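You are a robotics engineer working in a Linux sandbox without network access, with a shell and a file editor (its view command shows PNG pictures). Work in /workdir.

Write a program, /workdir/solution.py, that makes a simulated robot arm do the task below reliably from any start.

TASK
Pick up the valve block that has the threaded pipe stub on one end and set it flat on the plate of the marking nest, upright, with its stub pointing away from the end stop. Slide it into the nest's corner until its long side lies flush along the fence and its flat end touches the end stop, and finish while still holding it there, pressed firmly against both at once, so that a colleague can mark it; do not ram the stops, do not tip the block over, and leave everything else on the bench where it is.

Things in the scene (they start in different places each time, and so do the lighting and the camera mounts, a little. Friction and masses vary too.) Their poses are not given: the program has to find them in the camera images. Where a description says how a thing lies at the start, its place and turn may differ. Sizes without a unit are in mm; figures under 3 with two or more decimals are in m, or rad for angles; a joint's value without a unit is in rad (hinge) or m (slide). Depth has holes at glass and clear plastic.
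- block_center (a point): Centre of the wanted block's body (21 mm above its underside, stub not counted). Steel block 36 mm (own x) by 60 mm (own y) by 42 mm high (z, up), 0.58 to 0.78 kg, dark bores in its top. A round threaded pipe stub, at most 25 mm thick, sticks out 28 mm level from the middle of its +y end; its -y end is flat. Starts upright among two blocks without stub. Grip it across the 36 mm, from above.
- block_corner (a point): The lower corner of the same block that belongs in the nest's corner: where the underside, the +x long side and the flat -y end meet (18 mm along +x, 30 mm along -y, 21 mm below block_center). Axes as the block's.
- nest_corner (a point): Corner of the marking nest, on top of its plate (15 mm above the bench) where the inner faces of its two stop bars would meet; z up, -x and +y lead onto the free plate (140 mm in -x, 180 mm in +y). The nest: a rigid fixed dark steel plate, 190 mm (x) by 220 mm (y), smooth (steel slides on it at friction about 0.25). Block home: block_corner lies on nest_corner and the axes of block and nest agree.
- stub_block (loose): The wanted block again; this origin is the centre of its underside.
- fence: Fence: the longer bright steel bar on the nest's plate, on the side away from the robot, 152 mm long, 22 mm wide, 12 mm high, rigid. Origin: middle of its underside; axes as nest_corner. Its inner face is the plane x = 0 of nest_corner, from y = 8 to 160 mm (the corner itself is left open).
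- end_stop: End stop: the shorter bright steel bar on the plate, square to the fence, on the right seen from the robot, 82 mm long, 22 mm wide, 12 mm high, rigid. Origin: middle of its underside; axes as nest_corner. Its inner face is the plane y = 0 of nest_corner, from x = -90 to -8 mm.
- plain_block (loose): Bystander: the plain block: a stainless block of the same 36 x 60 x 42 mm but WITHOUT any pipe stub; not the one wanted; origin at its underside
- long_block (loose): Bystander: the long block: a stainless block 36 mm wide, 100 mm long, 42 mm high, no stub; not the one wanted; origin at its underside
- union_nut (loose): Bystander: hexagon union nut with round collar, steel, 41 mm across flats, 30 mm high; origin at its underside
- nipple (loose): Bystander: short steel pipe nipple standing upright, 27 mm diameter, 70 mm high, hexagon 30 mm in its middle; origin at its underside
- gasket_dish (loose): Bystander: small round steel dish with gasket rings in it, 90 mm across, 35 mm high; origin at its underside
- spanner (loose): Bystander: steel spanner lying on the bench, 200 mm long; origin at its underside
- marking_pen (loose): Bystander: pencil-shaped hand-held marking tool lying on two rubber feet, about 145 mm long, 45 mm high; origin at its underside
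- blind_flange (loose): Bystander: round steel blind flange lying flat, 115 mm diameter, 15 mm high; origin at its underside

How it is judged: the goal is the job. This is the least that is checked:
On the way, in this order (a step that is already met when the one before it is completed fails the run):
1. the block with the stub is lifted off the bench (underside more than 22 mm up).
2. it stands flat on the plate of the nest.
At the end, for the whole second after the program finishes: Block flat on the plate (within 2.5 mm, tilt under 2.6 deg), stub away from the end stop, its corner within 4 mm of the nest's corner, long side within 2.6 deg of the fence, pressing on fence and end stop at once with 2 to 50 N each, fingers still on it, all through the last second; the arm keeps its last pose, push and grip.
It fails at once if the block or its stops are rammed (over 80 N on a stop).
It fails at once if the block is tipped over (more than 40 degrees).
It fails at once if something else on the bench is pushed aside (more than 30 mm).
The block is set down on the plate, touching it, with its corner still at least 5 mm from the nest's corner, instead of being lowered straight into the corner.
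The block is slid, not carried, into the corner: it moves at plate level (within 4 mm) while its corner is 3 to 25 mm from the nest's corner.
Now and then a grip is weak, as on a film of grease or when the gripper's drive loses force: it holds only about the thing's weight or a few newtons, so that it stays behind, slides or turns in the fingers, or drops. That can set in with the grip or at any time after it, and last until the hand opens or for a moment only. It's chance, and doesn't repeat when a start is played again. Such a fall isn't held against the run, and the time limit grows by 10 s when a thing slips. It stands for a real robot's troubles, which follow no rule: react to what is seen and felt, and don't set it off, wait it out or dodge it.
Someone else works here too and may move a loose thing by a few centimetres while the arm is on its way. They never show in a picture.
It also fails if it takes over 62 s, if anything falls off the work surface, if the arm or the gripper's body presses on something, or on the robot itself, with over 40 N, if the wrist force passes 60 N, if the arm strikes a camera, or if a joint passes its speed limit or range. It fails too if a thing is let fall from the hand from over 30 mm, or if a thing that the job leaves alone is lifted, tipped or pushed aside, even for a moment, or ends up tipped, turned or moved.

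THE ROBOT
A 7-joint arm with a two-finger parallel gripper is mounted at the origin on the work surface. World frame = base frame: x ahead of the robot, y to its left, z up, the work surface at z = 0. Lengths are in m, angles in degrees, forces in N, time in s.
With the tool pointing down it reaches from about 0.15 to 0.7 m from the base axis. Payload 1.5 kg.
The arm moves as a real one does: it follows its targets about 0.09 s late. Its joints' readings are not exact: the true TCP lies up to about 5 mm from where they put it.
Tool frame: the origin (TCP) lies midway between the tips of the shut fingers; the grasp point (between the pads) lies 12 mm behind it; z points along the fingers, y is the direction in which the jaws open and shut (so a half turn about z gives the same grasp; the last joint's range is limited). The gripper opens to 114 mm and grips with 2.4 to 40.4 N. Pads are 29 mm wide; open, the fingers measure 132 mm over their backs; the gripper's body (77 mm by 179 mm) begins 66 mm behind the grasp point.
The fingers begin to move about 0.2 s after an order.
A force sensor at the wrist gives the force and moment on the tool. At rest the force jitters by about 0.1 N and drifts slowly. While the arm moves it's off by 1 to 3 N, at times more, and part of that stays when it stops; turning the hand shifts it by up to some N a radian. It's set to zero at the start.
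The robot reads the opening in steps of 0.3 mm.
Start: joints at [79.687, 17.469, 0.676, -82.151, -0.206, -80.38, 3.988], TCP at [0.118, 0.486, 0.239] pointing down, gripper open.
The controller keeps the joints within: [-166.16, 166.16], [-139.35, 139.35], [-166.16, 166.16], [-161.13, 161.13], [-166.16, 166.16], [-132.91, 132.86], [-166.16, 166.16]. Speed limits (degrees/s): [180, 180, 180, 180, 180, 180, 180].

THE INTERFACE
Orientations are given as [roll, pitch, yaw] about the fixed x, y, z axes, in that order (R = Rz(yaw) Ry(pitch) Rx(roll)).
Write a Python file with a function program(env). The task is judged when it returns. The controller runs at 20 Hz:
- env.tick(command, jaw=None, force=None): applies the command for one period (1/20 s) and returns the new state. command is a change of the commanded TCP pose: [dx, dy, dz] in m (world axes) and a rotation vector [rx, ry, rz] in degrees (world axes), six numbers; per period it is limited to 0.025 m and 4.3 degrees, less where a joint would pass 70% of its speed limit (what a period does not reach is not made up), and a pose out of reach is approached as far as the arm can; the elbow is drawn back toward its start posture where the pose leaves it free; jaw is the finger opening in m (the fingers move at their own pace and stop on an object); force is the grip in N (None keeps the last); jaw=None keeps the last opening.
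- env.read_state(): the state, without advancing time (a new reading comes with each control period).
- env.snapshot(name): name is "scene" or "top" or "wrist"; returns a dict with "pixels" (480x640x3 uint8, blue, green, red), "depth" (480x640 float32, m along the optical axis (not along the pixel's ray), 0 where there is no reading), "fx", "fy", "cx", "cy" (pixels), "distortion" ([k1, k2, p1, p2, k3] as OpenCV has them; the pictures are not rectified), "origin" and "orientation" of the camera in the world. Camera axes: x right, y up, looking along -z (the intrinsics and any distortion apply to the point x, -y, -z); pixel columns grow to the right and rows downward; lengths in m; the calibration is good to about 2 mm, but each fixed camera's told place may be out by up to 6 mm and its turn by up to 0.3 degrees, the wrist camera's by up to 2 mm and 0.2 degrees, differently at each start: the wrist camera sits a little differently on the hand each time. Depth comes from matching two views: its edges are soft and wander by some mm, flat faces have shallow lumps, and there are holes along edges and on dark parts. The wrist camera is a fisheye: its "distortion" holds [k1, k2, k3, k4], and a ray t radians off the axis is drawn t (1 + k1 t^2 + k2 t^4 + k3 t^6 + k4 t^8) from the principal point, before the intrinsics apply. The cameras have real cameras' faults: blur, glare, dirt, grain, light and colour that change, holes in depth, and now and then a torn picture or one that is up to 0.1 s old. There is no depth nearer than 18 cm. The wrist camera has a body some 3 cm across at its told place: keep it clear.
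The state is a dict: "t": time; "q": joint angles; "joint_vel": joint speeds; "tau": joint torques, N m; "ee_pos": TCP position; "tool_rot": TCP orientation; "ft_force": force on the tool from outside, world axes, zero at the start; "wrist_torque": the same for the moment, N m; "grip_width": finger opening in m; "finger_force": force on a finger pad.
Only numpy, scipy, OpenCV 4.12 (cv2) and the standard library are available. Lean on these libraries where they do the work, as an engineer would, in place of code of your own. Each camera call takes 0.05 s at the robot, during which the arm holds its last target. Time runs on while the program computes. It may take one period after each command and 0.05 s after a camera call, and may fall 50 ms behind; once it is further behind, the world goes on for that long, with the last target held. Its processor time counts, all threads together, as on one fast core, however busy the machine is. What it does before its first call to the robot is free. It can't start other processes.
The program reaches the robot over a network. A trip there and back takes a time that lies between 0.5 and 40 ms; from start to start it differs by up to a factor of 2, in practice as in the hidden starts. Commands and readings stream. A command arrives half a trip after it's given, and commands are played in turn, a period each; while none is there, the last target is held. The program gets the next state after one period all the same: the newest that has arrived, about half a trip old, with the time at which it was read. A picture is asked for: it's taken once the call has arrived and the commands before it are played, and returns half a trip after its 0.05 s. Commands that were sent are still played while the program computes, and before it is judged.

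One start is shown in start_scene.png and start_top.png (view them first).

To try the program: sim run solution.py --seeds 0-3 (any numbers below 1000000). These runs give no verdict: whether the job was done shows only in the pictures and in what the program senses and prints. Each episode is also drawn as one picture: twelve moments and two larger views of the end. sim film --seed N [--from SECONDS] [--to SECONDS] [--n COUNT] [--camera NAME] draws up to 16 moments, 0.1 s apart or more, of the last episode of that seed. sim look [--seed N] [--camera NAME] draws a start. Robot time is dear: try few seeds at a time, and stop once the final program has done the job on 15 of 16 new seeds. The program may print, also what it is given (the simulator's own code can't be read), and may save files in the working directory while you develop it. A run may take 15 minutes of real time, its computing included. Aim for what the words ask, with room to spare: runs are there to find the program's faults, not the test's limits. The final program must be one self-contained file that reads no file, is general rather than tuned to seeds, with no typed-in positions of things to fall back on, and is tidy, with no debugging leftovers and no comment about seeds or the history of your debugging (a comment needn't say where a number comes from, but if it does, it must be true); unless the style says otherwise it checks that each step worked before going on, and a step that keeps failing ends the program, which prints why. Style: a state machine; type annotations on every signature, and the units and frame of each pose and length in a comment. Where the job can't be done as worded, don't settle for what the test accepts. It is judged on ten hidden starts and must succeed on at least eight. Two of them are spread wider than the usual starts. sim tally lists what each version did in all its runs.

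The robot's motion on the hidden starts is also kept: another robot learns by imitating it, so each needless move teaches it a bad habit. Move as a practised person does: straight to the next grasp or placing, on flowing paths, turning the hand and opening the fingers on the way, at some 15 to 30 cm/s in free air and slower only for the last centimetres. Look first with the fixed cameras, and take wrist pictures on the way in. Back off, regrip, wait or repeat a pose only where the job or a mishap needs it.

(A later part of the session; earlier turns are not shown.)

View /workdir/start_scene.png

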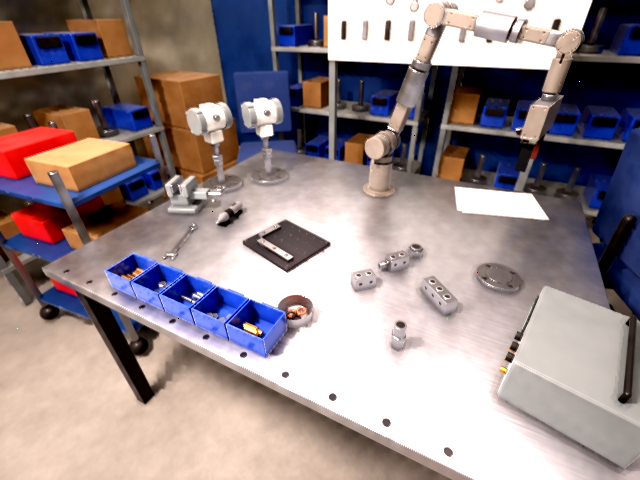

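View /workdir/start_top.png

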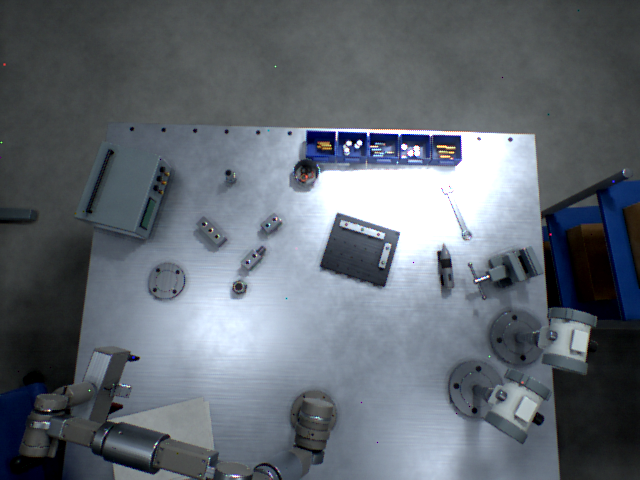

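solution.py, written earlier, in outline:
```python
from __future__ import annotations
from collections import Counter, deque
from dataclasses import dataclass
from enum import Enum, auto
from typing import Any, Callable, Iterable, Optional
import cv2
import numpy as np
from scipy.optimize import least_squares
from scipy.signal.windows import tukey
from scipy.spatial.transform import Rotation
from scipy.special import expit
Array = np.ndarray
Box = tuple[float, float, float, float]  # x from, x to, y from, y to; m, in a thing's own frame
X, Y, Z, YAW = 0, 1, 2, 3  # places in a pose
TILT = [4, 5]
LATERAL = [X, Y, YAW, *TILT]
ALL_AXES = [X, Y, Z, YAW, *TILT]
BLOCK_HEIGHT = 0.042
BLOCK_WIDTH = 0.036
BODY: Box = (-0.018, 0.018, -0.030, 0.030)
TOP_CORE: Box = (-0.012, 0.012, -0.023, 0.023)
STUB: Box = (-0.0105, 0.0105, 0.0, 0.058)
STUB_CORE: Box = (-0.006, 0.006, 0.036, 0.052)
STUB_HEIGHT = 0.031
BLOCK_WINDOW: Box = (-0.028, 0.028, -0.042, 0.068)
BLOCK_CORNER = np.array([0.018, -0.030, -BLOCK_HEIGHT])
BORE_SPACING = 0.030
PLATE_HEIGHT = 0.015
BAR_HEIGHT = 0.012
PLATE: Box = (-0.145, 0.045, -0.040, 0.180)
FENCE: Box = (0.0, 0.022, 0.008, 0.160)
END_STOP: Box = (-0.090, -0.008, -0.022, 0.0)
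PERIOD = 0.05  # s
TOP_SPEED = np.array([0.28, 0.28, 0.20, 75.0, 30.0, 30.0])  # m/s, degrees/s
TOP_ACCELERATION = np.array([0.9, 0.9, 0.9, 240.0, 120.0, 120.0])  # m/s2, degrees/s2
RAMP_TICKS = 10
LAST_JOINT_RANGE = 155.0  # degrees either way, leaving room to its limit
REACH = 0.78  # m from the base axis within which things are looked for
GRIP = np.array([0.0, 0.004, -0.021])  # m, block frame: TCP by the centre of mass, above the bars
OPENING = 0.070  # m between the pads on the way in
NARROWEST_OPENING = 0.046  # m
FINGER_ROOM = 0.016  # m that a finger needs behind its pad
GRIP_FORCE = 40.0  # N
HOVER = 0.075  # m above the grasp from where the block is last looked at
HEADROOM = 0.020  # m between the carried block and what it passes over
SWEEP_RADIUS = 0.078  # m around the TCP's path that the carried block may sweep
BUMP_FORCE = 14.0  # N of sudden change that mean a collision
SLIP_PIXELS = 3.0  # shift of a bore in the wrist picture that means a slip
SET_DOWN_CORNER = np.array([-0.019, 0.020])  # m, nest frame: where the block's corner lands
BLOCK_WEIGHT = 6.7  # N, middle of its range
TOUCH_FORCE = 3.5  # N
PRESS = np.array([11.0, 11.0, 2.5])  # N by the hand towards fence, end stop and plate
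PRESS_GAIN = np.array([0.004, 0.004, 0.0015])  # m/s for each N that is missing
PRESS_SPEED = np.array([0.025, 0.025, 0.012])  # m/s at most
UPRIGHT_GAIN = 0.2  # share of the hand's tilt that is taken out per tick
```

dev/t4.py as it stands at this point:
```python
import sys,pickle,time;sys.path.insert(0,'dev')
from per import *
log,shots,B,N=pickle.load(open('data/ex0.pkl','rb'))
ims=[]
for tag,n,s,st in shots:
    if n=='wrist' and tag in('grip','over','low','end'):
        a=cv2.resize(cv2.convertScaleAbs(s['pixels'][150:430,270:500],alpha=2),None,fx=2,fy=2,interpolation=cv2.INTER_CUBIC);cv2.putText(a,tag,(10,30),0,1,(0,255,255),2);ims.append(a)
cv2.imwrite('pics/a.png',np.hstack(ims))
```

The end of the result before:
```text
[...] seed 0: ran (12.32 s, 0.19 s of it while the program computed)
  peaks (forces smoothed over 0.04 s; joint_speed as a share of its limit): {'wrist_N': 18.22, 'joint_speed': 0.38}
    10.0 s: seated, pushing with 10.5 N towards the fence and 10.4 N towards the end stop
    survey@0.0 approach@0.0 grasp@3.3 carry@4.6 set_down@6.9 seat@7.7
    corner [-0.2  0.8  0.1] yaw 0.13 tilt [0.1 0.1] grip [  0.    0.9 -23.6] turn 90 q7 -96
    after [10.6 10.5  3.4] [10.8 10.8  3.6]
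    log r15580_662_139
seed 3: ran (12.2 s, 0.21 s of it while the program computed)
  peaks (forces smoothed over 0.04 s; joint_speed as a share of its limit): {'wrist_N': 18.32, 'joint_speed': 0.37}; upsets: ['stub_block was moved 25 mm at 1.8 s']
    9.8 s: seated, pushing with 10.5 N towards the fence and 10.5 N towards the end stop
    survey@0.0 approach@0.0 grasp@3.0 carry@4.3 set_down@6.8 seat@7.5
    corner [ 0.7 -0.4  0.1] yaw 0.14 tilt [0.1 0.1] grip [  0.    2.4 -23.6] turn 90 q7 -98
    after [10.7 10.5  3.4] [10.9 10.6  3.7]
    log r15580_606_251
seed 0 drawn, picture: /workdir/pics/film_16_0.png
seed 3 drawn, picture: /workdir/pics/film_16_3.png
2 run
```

```bash
cd /workdir; cat > dev/show.py <<'E'
import sys,pickle,glob;sys.path.insert(0,'.')
from solution import *
np.set_printoptions(precision=1,suppress=True,linewidth=220,floatmode='fixed')
def load(t):
    d=pickle.load(open(glob.glob(f'data/r{t}*')[0],'rb'))
    for s in d['shots']: s[2]['pixels']=cv2.imdecode(s[2]['pixels'],1); s[2]['depth']=s[2]['depth'].astype(np.float32)/2e4
    return d
def table(d,t0,t1,k):
    R=attitude(d['nest']);prev=None
    for i,(step,tg,st,off,bz) in enumerate(d['log']):
        a=(Rotation.from_euler('xyz',st['tool_rot'],degrees=True)*Rotation.from_euler('x',np.pi)).as_euler('zxy',degrees=True)
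        v=0 if prev is None else np.linalg.norm(st['ee_pos']-prev['ee_pos'])/max(st['t']-prev['t'],.01);prev=st
        if t0<=st['t']<=t1 and i%k==0: print(f"{st['t']:.2f} {step[:6]:6s} v{v*100:3.0f}",to_local(d['nest'],st['ee_pos']-[0,0,bz])*1000,a,'F',R.inv().apply(st['ft_force']),'off',off[:3]*1000,round(st['grip_width']*1000,1),round(st['finger_force']))
def pics(d,out,sel=None):
    ims=[]
    for step,n,s,st,b,nest in d['shots']:
        if n!='wrist':continue
        a=s['pixels'].copy();a=cv2.convertScaleAbs(a,alpha=min(3,110/a.mean()));a[s['depth']==0,0]//=2
        cv2.putText(a,f"{step} {st['t']:.2f}",(10,30),0,1,(0,255,255),2);ims.append(cv2.resize(a,(480,360)))
    if sel: ims=[ims[i] for i in sel]
    while len(ims)%4: ims.append(ims[0]*0)
    cv2.imwrite(out,np.vstack([np.hstack(ims[i:i+4]) for i in range(0,len(ims),4)]))
if __name__=='__main__':
    d=load(sys.argv[1]);pics(d,'pics/a.png')
    if len(sys.argv)>2: table(d,float(sys.argv[2]),float(sys.argv[3]),int(sys.argv[4]))
E
python3 dev/show.py 15580_606 1.5 10.2 1
```

View /workdir/pics/a.png

View /workdir/pics/film_16_3.png

```text
1.53 approa v 28 [-386.1  588.4  190.7] [100.9   0.3  -0.1] F [-0.5 -1.5 -0.5] off [-1.5  2.2  3.6] 70.0 0
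1.58 approa v 28 [-373.5  584.0  186.8] [102.4   0.2   0.0] F [-1.5 -1.0  0.7] off [-1.5  2.2  3.7] 70.0 0
1.63 approa v 28 [-360.6  579.6  183.5] [103.9   0.1   0.1] F [-1.3 -1.1  0.6] off [-1.6  2.2  3.8] 70.0 0
1.68 approa v 29 [-347.2  575.4  180.3] [105.4   0.1   0.1] F [1.2 0.7 1.0] off [-1.7  2.1  3.8] 70.0 0
1.73 approa v 29 [-333.8  571.5  177.1] [106.9   0.1   0.1] F [ 1.9 -0.5  1.3] off [-1.8  1.9  3.8] 70.0 0
1.78 approa v 28 [-320.6  567.9  174.0] [108.4   0.1   0.1] F [-0.0  0.1 -0.3] off [-1.8  1.8  3.9] 70.0 0
1.83 approa v 28 [-307.6  564.4  170.8] [109.9   0.1   0.1] F [-0.2 -2.0  0.6] off [-1.9  1.7  3.9] 70.0 0
1.88 approa v 27 [-294.7  561.0  167.6] [111.4   0.1   0.1] F [-0.5 -1.1 -2.1] off [-2.0  1.6  4.0] 70.0 0
1.93 approa v 27 [-281.8  557.6  164.4] [113.0   0.1   0.1] F [ 0.2 -1.6 -0.1] off [-2.0  1.5  4.0] 70.0 0
1.98 approa v 27 [-268.9  554.2  161.3] [114.6   0.2   0.1] F [0.3 0.0 0.4] off [-2.1  1.4  4.0] 70.0 0
2.03 approa v 28 [-255.9  550.7  158.1] [116.1   0.2   0.1] F [-2.7  0.5  0.8] off [-2.2  1.3  4.1] 70.0 0
2.08 approa v 28 [-242.8  547.2  154.9] [117.6   0.2   0.1] F [-2.1  0.4  0.9] off [-2.3  1.3  4.1] 70.0 0
2.13 approa v 28 [-229.7  543.7  151.8] [119.2   0.2   0.1] F [-1.1 -0.7  1.1] off [-2.4  1.2  4.1] 70.0 0
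2.18 approa v 28 [-216.5  540.4  148.6] [120.7   0.2   0.1] F [-1.0  0.1 -0.8] off [-2.4  1.2  4.2] 70.0 0
2.23 approa v 28 [-203.3  537.0  145.5] [122.3   0.2   0.1] F [ 0.3 -0.6  0.6] off [-2.5  1.2  4.2] 70.0 0
2.28 approa v 28 [-190.3  533.5  142.3] [123.8   0.2   0.1] F [0.8 0.7 0.1] off [-2.5  1.2  4.2] 70.0 0
2.33 approa v 28 [-177.2  530.0  139.1] [125.4   0.2   0.1] F [ 0.3  1.3 -0.2] off [-2.6  1.1  4.3] 70.0 0
2.38 approa v 28 [-164.1  526.5  136.0] [126.9   0.3   0.1] F [-2.0  1.0  1.6] off [-2.7  1.1  4.3] 70.0 0
2.43 approa v 28 [-151.0  523.0  132.8] [128.5   0.3   0.1] F [-1.0 -0.8  2.0] off [-2.7  1.1  4.4] 70.0 0
2.54 approa v 27 [-123.9  513.6  126.7] [130.3   0.3  -0.4] F [ 1.7 -0.4 -0.7] off [-2.8  1.2  4.4] 70.0 0
2.59 approa v 16 [-119.4  507.1  129.3] [130.7  -0.3   0.2] F [-2.4 -4.8 -0.6] off [-2.8  1.2  4.4] 70.0 0
2.64 approa v 23 [-108.9  510.5  126.5] [132.4   0.4  -0.2] F [ 1.2  2.2 -1.9] off [-2.6  0.6  4.4] 70.0 0
2.69 approa v 19 [-100.0  511.2  123.1] [134.0   0.4  -0.3] F [ 0.9  0.4 -0.9] off [-2.5  0.5  4.5] 70.0 0
2.74 approa v 16 [-93.3 510.0 119.1] [134.9   0.4  -0.2] F [-0.4  0.9  0.7] off [-2.3  0.5  4.5] 70.0 0
2.79 approa v 16 [-86.7 508.3 114.8] [135.2   0.4  -0.2] F [0.1 0.4 0.3] off [-2.1  0.6  4.6] 70.0 0
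2.84 approa v 14 [-82.5 504.9 110.5] [135.0  -0.2  -0.3] F [ 1.0 -1.4  0.2] off [-1.4  0.3  4.6] 70.0 0
2.89 approa v  9 [-82.2 505.7 106.2] [135.0  -0.3  -0.2] F [-0.2 -1.5 -0.8] off [-0.4 -0.4  4.6] 70.0 0
3.01 approa v 15 [-87.6 520.7 100.6] [135.2   0.3  -0.2] F [-0.5 -1.1 -0.4] off [ 0.5 -1.1  4.7] 70.0 0
3.06 grasp  v 10 [-89.6 525.2  99.9] [135.7   0.6  -0.3] F [-2.1  1.6  0.3] off [ 0.5 -1.1  4.7] 70.0 0
3.11 grasp  v  4 [-90.6 524.5  98.2] [135.6   0.4  -0.2] F [-2.3  0.8 -0.3] off [ 0.9 -0.5  4.7] 70.0 0
3.16 grasp  v  5 [-91.6 523.4  96.0] [135.5   0.3   0.0] F [-1.2  0.2 -0.1] off [ 1.2 -0.0  4.7] 70.0 0
3.21 grasp  v  6 [-92.1 523.0  93.2] [135.5   0.2   0.1] F [-1.2 -0.8  0.3] off [1.3 0.3 4.6] 70.0 0
3.26 grasp  v  8 [-91.8 523.3  89.4] [135.8   0.2  -0.0] F [-0.3  0.3  0.6] off [1.4 0.5 4.6] 70.0 0
3.31 grasp  v 11 [-91.9 523.2  84.0] [136.2   0.2  -0.1] F [-0.2 -0.7  0.8] off [1.6 0.7 4.6] 70.0 0
3.36 grasp  v 14 [-92.3 523.2  76.9] [136.4   0.2  -0.0] F [-0.9 -1.2 -0.2] off [1.8 0.8 4.6] 70.0 0
3.41 grasp  v 17 [-92.7 523.0  68.5] [136.5   0.2   0.1] F [-1.1  0.2  0.3] off [1.9 0.8 4.6] 70.0 0
3.46 grasp  v 18 [-93.0 522.9  59.2] [136.5   0.2   0.1] F [-1.7  0.1 -0.2] off [2.0 0.9 4.6] 70.0 0
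3.51 grasp  v 19 [-93.2 522.8  49.8] [136.5   0.2   0.1] F [-1.4  0.5  0.9] off [2.0 1.0 4.6] 70.0 0
3.56 grasp  v 18 [-93.4 522.6  40.8] [136.5   0.1   0.2] F [-1.7  0.4  0.2] off [2.1 1.0 4.6] 70.0 0
3.61 grasp  v 16 [-93.6 522.5  32.9] [136.5   0.1   0.2] F [-1.2  0.1 -0.3] off [2.0 1.0 4.6] 70.0 0
3.66 grasp  v 13 [-93.6 522.4  26.6] [136.5   0.1   0.2] F [-0.5 -0.1 -0.4] off [2.0 1.0 4.6] 70.0 0
3.71 grasp  v  9 [-93.4 522.2  22.3] [136.5   0.1   0.2] F [-0.6  0.4 -0.5] off [2.0 1.0 4.5] 70.0 0
3.76 grasp  v  5 [-93.2 522.1  19.7] [136.5   0.1   0.2] F [-0.8  0.2 -0.3] off [2.0 1.0 4.4] 70.0 0
3.81 grasp  v  2 [-92.8 522.0  18.7] [136.5   0.1   0.1] F [-0.6  0.4 -0.3] off [2.0 1.0 4.2] 70.0 0
3.86 grasp  v  1 [-92.4 522.0  18.6] [136.5   0.1   0.1] F [-1.1  0.3 -0.2] off [2.0 1.0 4.2] 68.3 0
3.91 grasp  v  1 [-92.1 521.9  18.7] [136.5   0.1   0.0] F [-0.8  0.3  0.1] off [2.0 1.0 4.2] 63.8 0
3.96 grasp  v  0 [-92.1 521.8  18.6] [136.5   0.1   0.0] F [-0.9 -0.0 -0.1] off [2.0 1.0 4.2] 58.7 0
4.01 grasp  v  0 [-91.9 521.8  18.7] [136.5   0.1   0.0] F [-0.7 -0.0  0.2] off [2.0 1.0 4.2] 53.2 0
4.06 grasp  v  0 [-91.9 521.7  18.6] [136.5   0.1   0.0] F [-0.8 -0.1  0.0] off [2.0 1.0 4.2] 47.7 0
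4.11 grasp  v  0 [-91.9 521.7  18.7] [136.5   0.1   0.0] F [-0.8  0.1  0.1] off [2.0 1.0 4.2] 41.8 0
4.16 grasp  v  2 [-92.4 520.6  18.6] [136.3  -0.0   0.1] F [-1.8 -1.8  1.1] off [2.0 1.0 4.2] 36.4 1
4.21 grasp  v  1 [-91.9 520.8  18.6] [136.3   0.0   0.1] F [-0.8  0.3  1.1] off [2.0 1.0 4.2] 36.0 40
4.26 grasp  v  0 [-91.9 520.8  18.6] [136.3   0.0   0.1] F [-1.2 -0.2  0.8] off [2.0 1.0 4.2] 36.0 40
4.38 carry  v  0 [-91.9 520.8  18.6] [136.4   0.0   0.1] F [-1.4 -0.4  1.3] off [2.0 1.0 4.2] 36.0 40
4.42 carry  v  0 [-91.9 520.9  18.6] [136.4   0.0   0.1] F [-1.4 -0.3  1.2] off [2.1 0.9 3.9] 36.0 40
4.47 carry  v  0 [-91.9 520.9  18.6] [136.4   0.0   0.1] F [-1.1 -0.0  1.0] off [2.2 0.8 3.7] 36.0 40
4.53 carry  v  0 [-91.9 520.8  18.6] [136.5   0.1   0.1] F [-0.6  0.1 -0.3] off [2.2 0.7 3.5] 36.0 40
4.58 carry  v  1 [-92.5 520.7  18.9] [136.5   0.1   0.2] F [ 1.0  1.6 -7.5] off [2.3 0.6 3.2] 36.0 40
4.62 carry  v  9 [-95.7 518.4  21.6] [136.5  -0.2   0.8] F [-2.2  0.4 -8.8] off [2.3 0.6 3.0] 36.0 40
4.67 carry  v 15 [-98.2 515.7  28.1] [136.5  -0.6   1.4] F [-2.8 -1.8 -7.8] off [2.1 0.4 2.7] 36.0 40
4.72 carry  v 18 [-96.8 516.3  36.8] [136.5  -0.5   1.1] F [-1.5  0.6 -8.0] off [1.7 0.1 2.5] 36.0 40
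4.78 carry  v 21 [-93.4 518.4  46.5] [136.5  -0.2   0.5] F [-0.9 -0.1 -6.7] off [ 1.4 -0.2  2.3] 36.0 40
4.88 carry  v 15 [-92.4 518.5  62.8] [136.4  -0.1   0.3] F [-0.8  0.8 -4.4] off [ 1.4 -0.3  2.1] 36.0 40
4.93 carry  v  6 [-93.3 518.2  65.6] [136.3  -0.1   0.3] F [-0.9  0.3 -8.0] off [ 1.4 -0.3  2.1] 36.0 40
4.98 carry  v  8 [-94.1 517.7  69.3] [136.1   0.0   0.3] F [-1.1  0.3 -7.9] off [ 1.4 -0.3  1.9] 36.0 40
5.03 carry  v  9 [-94.3 517.1  74.0] [135.9   0.4   0.2] F [-2.3  2.6 -6.3] off [ 1.4 -0.2  1.6] 36.0 40
5.08 carry  v 12 [-92.1 512.7  77.2] [135.3   0.6  -0.1] F [ 0.4  2.7 -5.1] off [ 1.3 -0.0  1.4] 36.0 40
5.13 carry  v 21 [-90.4 502.6  78.7] [134.1   0.5  -0.2] F [ 0.4  2.5 -5.7] off [1.4 0.1 1.4] 36.0 40
5.18 carry  v 28 [-88.8 488.9  78.8] [132.7   0.2  -0.1] F [-1.4 -0.7 -5.8] off [1.5 0.2 1.5] 36.0 40
5.23 carry  v 29 [-86.8 474.7  78.6] [131.1   0.1   0.0] F [-0.6 -2.8 -5.8] off [1.6 0.3 1.6] 36.0 40
5.28 carry  v 29 [-84.8 460.6  78.7] [129.5   0.0   0.0] F [-0.8 -0.4 -8.0] off [1.7 0.4 1.7] 36.0 40
5.33 carry  v 28 [-82.8 446.6  78.8] [127.8   0.0  -0.0] F [-0.1  0.7 -6.0] off [1.7 0.4 1.7] 36.0 40
5.38 carry  v 28 [-80.9 432.7  78.9] [126.1   0.0  -0.0] F [ 0.9  0.8 -5.5] off [1.8 0.5 1.8] 36.0 40
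5.43 carry  v 28 [-79.0 418.8  79.0] [124.4  -0.0  -0.0] F [-0.2  0.7 -5.1] off [1.9 0.5 1.9] 36.0 40
5.48 carry  v 28 [-77.3 404.9  79.0] [122.8  -0.0  -0.0] F [-1.1  0.6 -6.2] off [2.0 0.5 1.9] 36.0 40
5.53 carry  v 28 [-75.5 391.2  79.1] [121.1  -0.0  -0.1] F [-0.6  0.6 -6.9] off [2.1 0.6 2.0] 36.0 40
5.58 carry  v 28 [-73.9 377.5  79.1] [119.5  -0.0  -0.1] F [-0.2  0.1 -6.5] off [2.2 0.6 2.1] 36.0 40
5.63 carry  v 27 [-72.2 363.8  79.2] [117.8  -0.0  -0.1] F [-0.4  0.5 -5.8] off [2.3 0.7 2.1] 36.0 40
5.68 carry  v 27 [-70.6 350.2  79.2] [116.2  -0.0  -0.1] F [-1.3  0.6 -5.3] off [2.4 0.7 2.2] 36.0 40
5.73 carry  v 27 [-69.0 336.6  79.2] [114.5  -0.0  -0.0] F [-1.3  0.5 -5.1] off [2.5 0.7 2.2] 36.0 40
5.78 carry  v 27 [-67.4 322.9  79.3] [112.9  -0.1  -0.0] F [-0.4 -0.7 -6.6] off [2.5 0.8 2.3] 36.0 40
5.83 carry  v 27 [-65.8 309.3  79.3] [111.2  -0.1  -0.0] F [-0.5  0.4 -6.8] off [2.6 0.8 2.3] 36.0 40
5.88 carry  v 27 [-64.2 295.6  79.3] [109.6  -0.1  -0.0] F [-2.6  2.1 -6.0] off [2.6 0.9 2.4] 36.0 40
5.93 carry  v 27 [-62.7 282.0  79.3] [108.0  -0.1  -0.0] F [-0.9  1.9 -5.7] off [2.7 0.9 2.4] 36.0 40
5.98 carry  v 27 [-61.1 268.4  79.3] [106.3  -0.1   0.0] F [-1.3  0.5 -6.5] off [2.7 1.0 2.5] 36.0 40
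6.03 carry  v 27 [-59.5 254.8  79.4] [104.7  -0.1   0.0] F [-1.1 -0.5 -6.1] off [2.7 1.0 2.5] 36.0 40
6.08 carry  v 27 [-57.9 241.1  79.4] [103.0  -0.1   0.0] F [-0.3 -0.5 -7.4] off [2.8 1.1 2.5] 36.0 40
6.13 carry  v 27 [-56.2 227.6  79.4] [101.4  -0.1  -0.0] F [ 0.6 -1.3 -6.7] off [2.8 1.1 2.6] 36.0 40
6.18 carry  v 27 [-54.5 214.0  79.8] [99.7 -0.1 -0.1] F [ 0.8 -1.1 -6.0] off [2.8 1.2 2.6] 36.0 40
6.23 carry  v 27 [-53.0 200.4  80.0] [98.1 -0.1 -0.1] F [-1.9 -0.1 -6.6] off [2.8 1.3 2.7] 36.0 40
6.28 carry  v 27 [-51.6 186.8  80.4] [96.4 -0.1 -0.2] F [-1.0  1.5 -6.4] off [2.8 1.3 2.7] 36.0 40
6.33 carry  v 28 [-50.6 173.1  81.0] [94.8 -0.1 -0.2] F [-1.1  0.8 -7.8] off [2.8 1.4 2.8] 36.0 40
6.38 carry  v 27 [-49.8 159.4  81.5] [93.1 -0.1 -0.1] F [-0.4  1.0 -6.8] off [2.8 1.5 2.9] 36.0 40
6.43 carry  v 27 [-48.4 145.8  81.7] [91.5 -0.1 -0.1] F [ 0.2  0.3 -7.7] off [2.7 1.5 3.1] 36.0 40
6.48 carry  v 27 [-46.4 132.3  81.8] [89.8 -0.1 -0.2] F [ 0.1 -0.1 -5.6] off [2.6 1.6 3.2] 36.0 40
6.53 carry  v 27 [-44.6 118.8  81.9] [88.2 -0.1 -0.2] F [-1.4  0.0 -6.9] off [2.5 1.7 3.3] 36.0 40
6.58 carry  v 27 [-43.0 105.3  82.0] [86.6 -0.1 -0.2] F [-0.6  0.6 -5.4] off [2.4 1.8 3.5] 36.0 40
6.63 carry  v 27 [-41.5  92.0  82.0] [85.0 -0.1 -0.2] F [ 0.9  2.0 -5.8] off [2.4 1.8 3.6] 36.0 40
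6.68 carry  v 26 [-40.1  78.9  82.0] [83.4 -0.2 -0.3] F [-0.4  1.8 -6.5] off [2.3 1.9 3.7] 36.0 40
6.79 carry  v 22 [-37.2  55.1  82.3] [80.9 -1.0 -0.4] F [ 1.2 -4.1 -7.7] off [2.2 2.0 3.8] 36.0 40
6.84 set_do v  3 [-36.4  53.7  82.1] [80.8 -0.6 -0.5] F [-0.4 -1.8 -6.3] off [2.2 2.0 3.8] 36.0 40
6.89 set_do v  4 [-35.8  55.0  80.8] [79.5  0.1 -0.5] F [ 0.7  2.5 -7.1] off [2.2 1.5 3.9] 36.0 40
6.94 set_do v  5 [-36.0  53.1  79.3] [80.2 -0.2 -0.2] F [-0.2 -1.1 -5.8] off [2.2 1.5 4.0] 36.0 40
6.99 set_do v  5 [-35.8  52.7  77.1] [79.4  0.1 -0.2] F [-0.0  1.4 -6.8] off [2.2 1.7 4.0] 36.0 40
7.04 set_do v  8 [-34.0  50.7  74.1] [79.4 -0.2 -0.4] F [ 0.3 -1.2 -5.6] off [2.2 2.0 4.0] 36.0 40
7.09 set_do v 11 [-31.4  49.3  69.5] [79.6 -0.3 -0.8] F [ 1.4  0.6 -4.7] off [2.3 1.9 4.1] 36.0 40
7.14 set_do v 13 [-31.0  48.4  63.2] [79.3 -0.5 -0.9] F [ 3.0 -1.5 -7.1] off [2.5 1.5 4.1] 36.0 40
7.19 set_do v 16 [-33.6  49.9  55.9] [79.2 -0.2 -0.5] F [ 0.1 -0.6 -6.6] off [2.8 0.9 4.1] 36.0 40
7.24 set_do v 16 [-36.4  51.5  48.6] [79.3  0.0  0.0] F [-0.7  0.8 -7.3] off [2.8 0.9 4.1] 36.0 40
7.29 set_do v 13 [-36.9  52.4  42.2] [79.4  0.0  0.1] F [-1.1 -0.3 -8.0] off [2.8 0.9 4.1] 36.0 40
7.34 set_do v  9 [-35.8  53.0  38.1] [79.5 -0.0 -0.1] F [ 0.0 -0.4 -7.1] off [2.8 0.9 4.1] 36.0 40
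7.39 set_do v  5 [-34.9  53.4  35.8] [79.6 -0.1 -0.2] F [-0.1 -0.2 -7.3] off [2.8 0.9 4.1] 36.0 40
7.44 set_do v  3 [-34.3  53.9  34.7] [79.6 -0.1 -0.3] F [ 0.2  0.7 -6.6] off [2.8 0.9 4.1] 36.0 40
7.49 set_do v  2 [-34.2  53.3  33.9] [79.6 -0.1 -0.3] F [ 0.4  0.2 -6.2] off [2.8 0.9 4.1] 36.0 40
7.54 set_do v  1 [-34.5  52.6  33.8] [79.3 -0.2 -0.3] F [ 0.6  0.2 -2.3] off [2.8 0.9 4.1] 36.0 40
7.59 seat   v  1 [-34.7  52.3  33.7] [79.4 -0.1 -0.3] F [ 0.3  0.8 -0.1] off [2.8 0.9 4.1] 36.0 40
7.64 seat   v  0 [-34.7  52.3  33.7] [79.4 -0.1 -0.2] F [-0.3  1.5  2.8] off [2.8 0.9 4.1] 36.0 40
7.69 seat   v  0 [-34.7  52.3  33.7] [79.4 -0.0 -0.2] F [-0.7  2.6  5.7] off [2.8 0.9 4.1] 36.0 40
7.74 seat   v  1 [-34.5  51.9  33.6] [79.5  0.0 -0.1] F [-1.2  2.7  6.7] off [2.8 0.9 4.1] 36.0 40
7.79 seat   v  3 [-33.9  50.8  33.6] [79.5  0.0 -0.0] F [-1.5  2.0  5.8] off [2.8 0.9 4.1] 36.0 40
7.84 seat   v  4 [-33.0  49.2  33.6] [79.5 -0.0  0.0] F [-1.4  1.3  4.8] off [2.8 0.9 4.1] 36.0 40
7.89 seat   v  4 [-32.1  47.6  33.6] [79.5 -0.0  0.1] F [-1.3  1.6  4.8] off [2.8 0.9 4.1] 36.0 40
7.94 seat   v  4 [-31.0  46.1  33.6] [79.6 -0.0  0.1] F [-1.9  2.2  4.9] off [2.8 0.9 4.1] 36.0 40
7.99 seat   v  4 [-29.7  44.5  33.6] [79.6 -0.0  0.1] F [-2.1  1.8  4.9] off [2.8 0.9 4.1] 36.0 40
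8.04 seat   v  4 [-28.2  42.9  33.6] [79.6 -0.0  0.1] F [-1.7  1.8  4.9] off [2.8 0.9 4.1] 36.0 40
8.09 seat   v  4 [-26.8  41.4  33.6] [79.6 -0.0  0.1] F [-1.4  2.0  5.1] off [2.8 0.9 4.1] 36.0 40
8.14 seat   v  4 [-25.5  40.0  33.6] [79.6 -0.0  0.0] F [-1.8  1.6  5.1] off [2.8 0.9 4.1] 36.0 40
8.19 seat   v  4 [-24.2  38.7  33.6] [79.6 -0.0  0.0] F [-1.7  1.4  4.4] off [2.8 0.9 4.1] 36.0 40
8.24 seat   v  4 [-22.9  37.3  33.6] [79.6 -0.0  0.0] F [-1.9  1.8  4.3] off [2.8 0.9 4.1] 36.0 40
8.29 seat   v  4 [-21.6  36.0  33.6] [79.6 -0.0  0.0] F [-2.0  1.9  4.7] off [2.8 0.9 4.1] 36.0 40
8.34 seat   v  4 [-20.3  34.7  33.6] [79.6 -0.0  0.0] F [-1.5  1.2  4.0] off [2.8 0.9 4.1] 36.0 40
8.39 seat   v  4 [-19.0  33.4  33.6] [79.6 -0.0  0.0] F [-1.8  0.9  4.0] off [2.8 0.9 4.1] 36.0 40
8.44 seat   v  4 [-17.8  32.2  33.6] [79.6 -0.0  0.0] F [-1.2  1.5  3.2] off [2.8 0.9 4.1] 36.0 40
8.49 seat   v  0 [-17.6  32.0  33.5] [79.8  0.2  0.2] F [-3.8  3.4  4.5] off [2.8 0.9 4.1] 36.0 40
8.54 seat   v  0 [-17.5  32.0  33.6] [79.9  0.3  0.4] F [-5.8  4.7  6.2] off [2.8 0.9 4.1] 36.0 40
8.59 seat   v  0 [-17.5  32.0  33.6] [79.9  0.4  0.5] F [-7.3  5.9  7.5] off [2.8 0.9 4.1] 36.0 40
8.64 seat   v  0 [-17.4  32.0  33.7] [79.9  0.5  0.6] F [-8.9  6.8  8.2] off [2.8 0.9 4.1] 36.0 40
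8.69 seat   v  0 [-17.4  31.9  33.7] [80.0  0.6  0.7] F [-9.5  7.5  8.3] off [2.8 0.9 4.1] 36.0 40
8.74 seat   v  0 [-17.4  31.9  33.7] [80.0  0.6  0.7] F [-9.8  8.0  9.0] off [2.8 0.9 4.1] 36.0 40
8.79 seat   v  0 [-17.4  31.9  33.7] [80.0  0.6  0.7] F [-10.2   8.3  10.0] off [2.8 0.9 4.1] 35.7 40
8.84 seat   v  0 [-17.4  31.9  33.7] [80.0  0.5  0.7] F [-11.7   8.8  11.2] off [2.8 0.9 4.1] 35.7 40
8.89 seat   v  0 [-17.3  31.9  33.7] [80.0  0.5  0.7] F [-12.3   9.1  10.5] off [2.8 0.9 4.1] 35.7 40
8.94 seat   v  0 [-17.3  31.9  33.7] [80.1  0.5  0.6] F [-12.3   9.2   9.7] off [2.8 0.9 4.1] 35.7 40
8.99 seat   v  0 [-17.4  31.9  33.7] [80.1  0.4  0.5] F [-11.7   9.2   8.5] off [2.8 0.9 4.1] 35.7 40
9.04 seat   v  0 [-17.4  31.9  33.6] [80.1  0.3  0.3] F [-11.4   9.5   7.2] off [2.8 0.9 4.1] 35.7 40
9.09 seat   v  0 [-17.4  31.9  33.6] [80.1  0.2  0.2] F [-10.7   9.2   6.1] off [2.8 0.9 4.1] 35.7 40
9.14 seat   v  0 [-17.4  31.9  33.6] [80.2  0.2  0.1] F [-10.1   9.0   5.3] off [2.8 0.9 4.1] 35.7 40
9.19 seat   v  0 [-17.4  31.9  33.6] [80.2  0.2  0.1] F [-9.8  9.1  5.0] off [2.8 0.9 4.1] 36.0 40
9.24 seat   v  0 [-17.4  31.9  33.6] [80.2  0.1  0.0] F [-9.8  9.2  4.7] off [2.8 0.9 4.1] 36.0 40
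9.29 seat   v  0 [-17.4  31.9  33.6] [80.2  0.1  0.1] F [-10.0   9.4   4.9] off [2.8 0.9 4.1] 36.0 40
9.34 seat   v  0 [-17.4  31.9  33.6] [80.2  0.1  0.1] F [-10.3   9.7   5.2] off [2.8 0.9 4.1] 35.7 40
9.39 seat   v  0 [-17.4  31.9  33.6] [80.2  0.1  0.1] F [-10.6   9.9   5.1] off [2.8 0.9 4.1] 35.7 40
9.44 seat   v  0 [-17.4  31.9  33.6] [80.2  0.1  0.1] F [-10.8  10.0   4.8] off [2.8 0.9 4.1] 35.7 40
9.49 seat   v  0 [-17.4  31.9  33.6] [80.2  0.1  0.1] F [-10.9  10.0   4.1] off [2.8 0.9 4.1] 35.7 40
9.54 seat   v  0 [-17.4  31.9  33.6] [80.2  0.1  0.1] F [-11.0  10.1   3.7] off [2.8 0.9 4.1] 35.7 40
9.59 seat   v  0 [-17.4  31.9  33.6] [80.2  0.1  0.1] F [-10.8  10.0   3.5] off [2.8 0.9 4.1] 35.7 40
9.64 seat   v  0 [-17.4  31.9  33.6] [80.2  0.1  0.1] F [-10.4  10.2   3.1] off [2.8 0.9 4.1] 35.7 40
9.69 seat   v  0 [-17.4  31.9  33.6] [80.2  0.1  0.1] F [-10.3  10.1   3.0] off [2.8 0.9 4.1] 35.7 40
9.74 seat   v  0 [-17.4  31.9  33.6] [80.2  0.1  0.1] F [-10.3  10.2   2.9] off [2.8 0.9 4.1] 35.7 40
9.79 seat   v  0 [-17.4  31.9  33.6] [80.2  0.1  0.1] F [-10.4  10.3   3.0] off [2.8 0.9 4.1] 35.7 40
9.84 seat   v  0 [-17.4  31.9  33.6] [80.2  0.1  0.1] F [-10.6  10.3   3.1] off [2.8 0.9 4.1] 35.7 40
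9.89 after  v  0 [-17.4  31.9  33.6] [80.2  0.1  0.1] F [-10.7  10.4   3.1] off [2.8 0.9 4.1] 35.7 40
9.94 after  v  0 [-17.4  31.9  33.6] [80.2  0.1  0.1] F [-10.7  10.4   3.2] off [2.8 0.9 4.1] 35.7 40
9.99 after  v  0 [-17.4  31.9  33.6] [80.2  0.1  0.1] F [-10.8  10.4   3.0] off [2.8 0.9 4.1] 35.7 40
10.04 after  v  0 [-17.4  31.9  33.6] [80.2  0.1  0.1] F [-10.8  10.4   3.1] off [2.8 0.9 4.1] 35.7 40
10.09 after  v  0 [-17.4  31.9  33.6] [80.2  0.1  0.1] F [-10.8  10.4   3.2] off [2.8 0.9 4.1] 35.7 40
10.14 after  v  0 [-17.4  31.9  33.6] [80.2  0.1  0.1] F [-10.9  10.4   3.2] off [2.8 0.9 4.1] 35.7 40
10.19 after  v  0 [-17.4  31.9  33.6] [80.2  0.1  0.1] F [-10.8  10.4   3.1] off [2.8 0.9 4.1] 35.7 40
```

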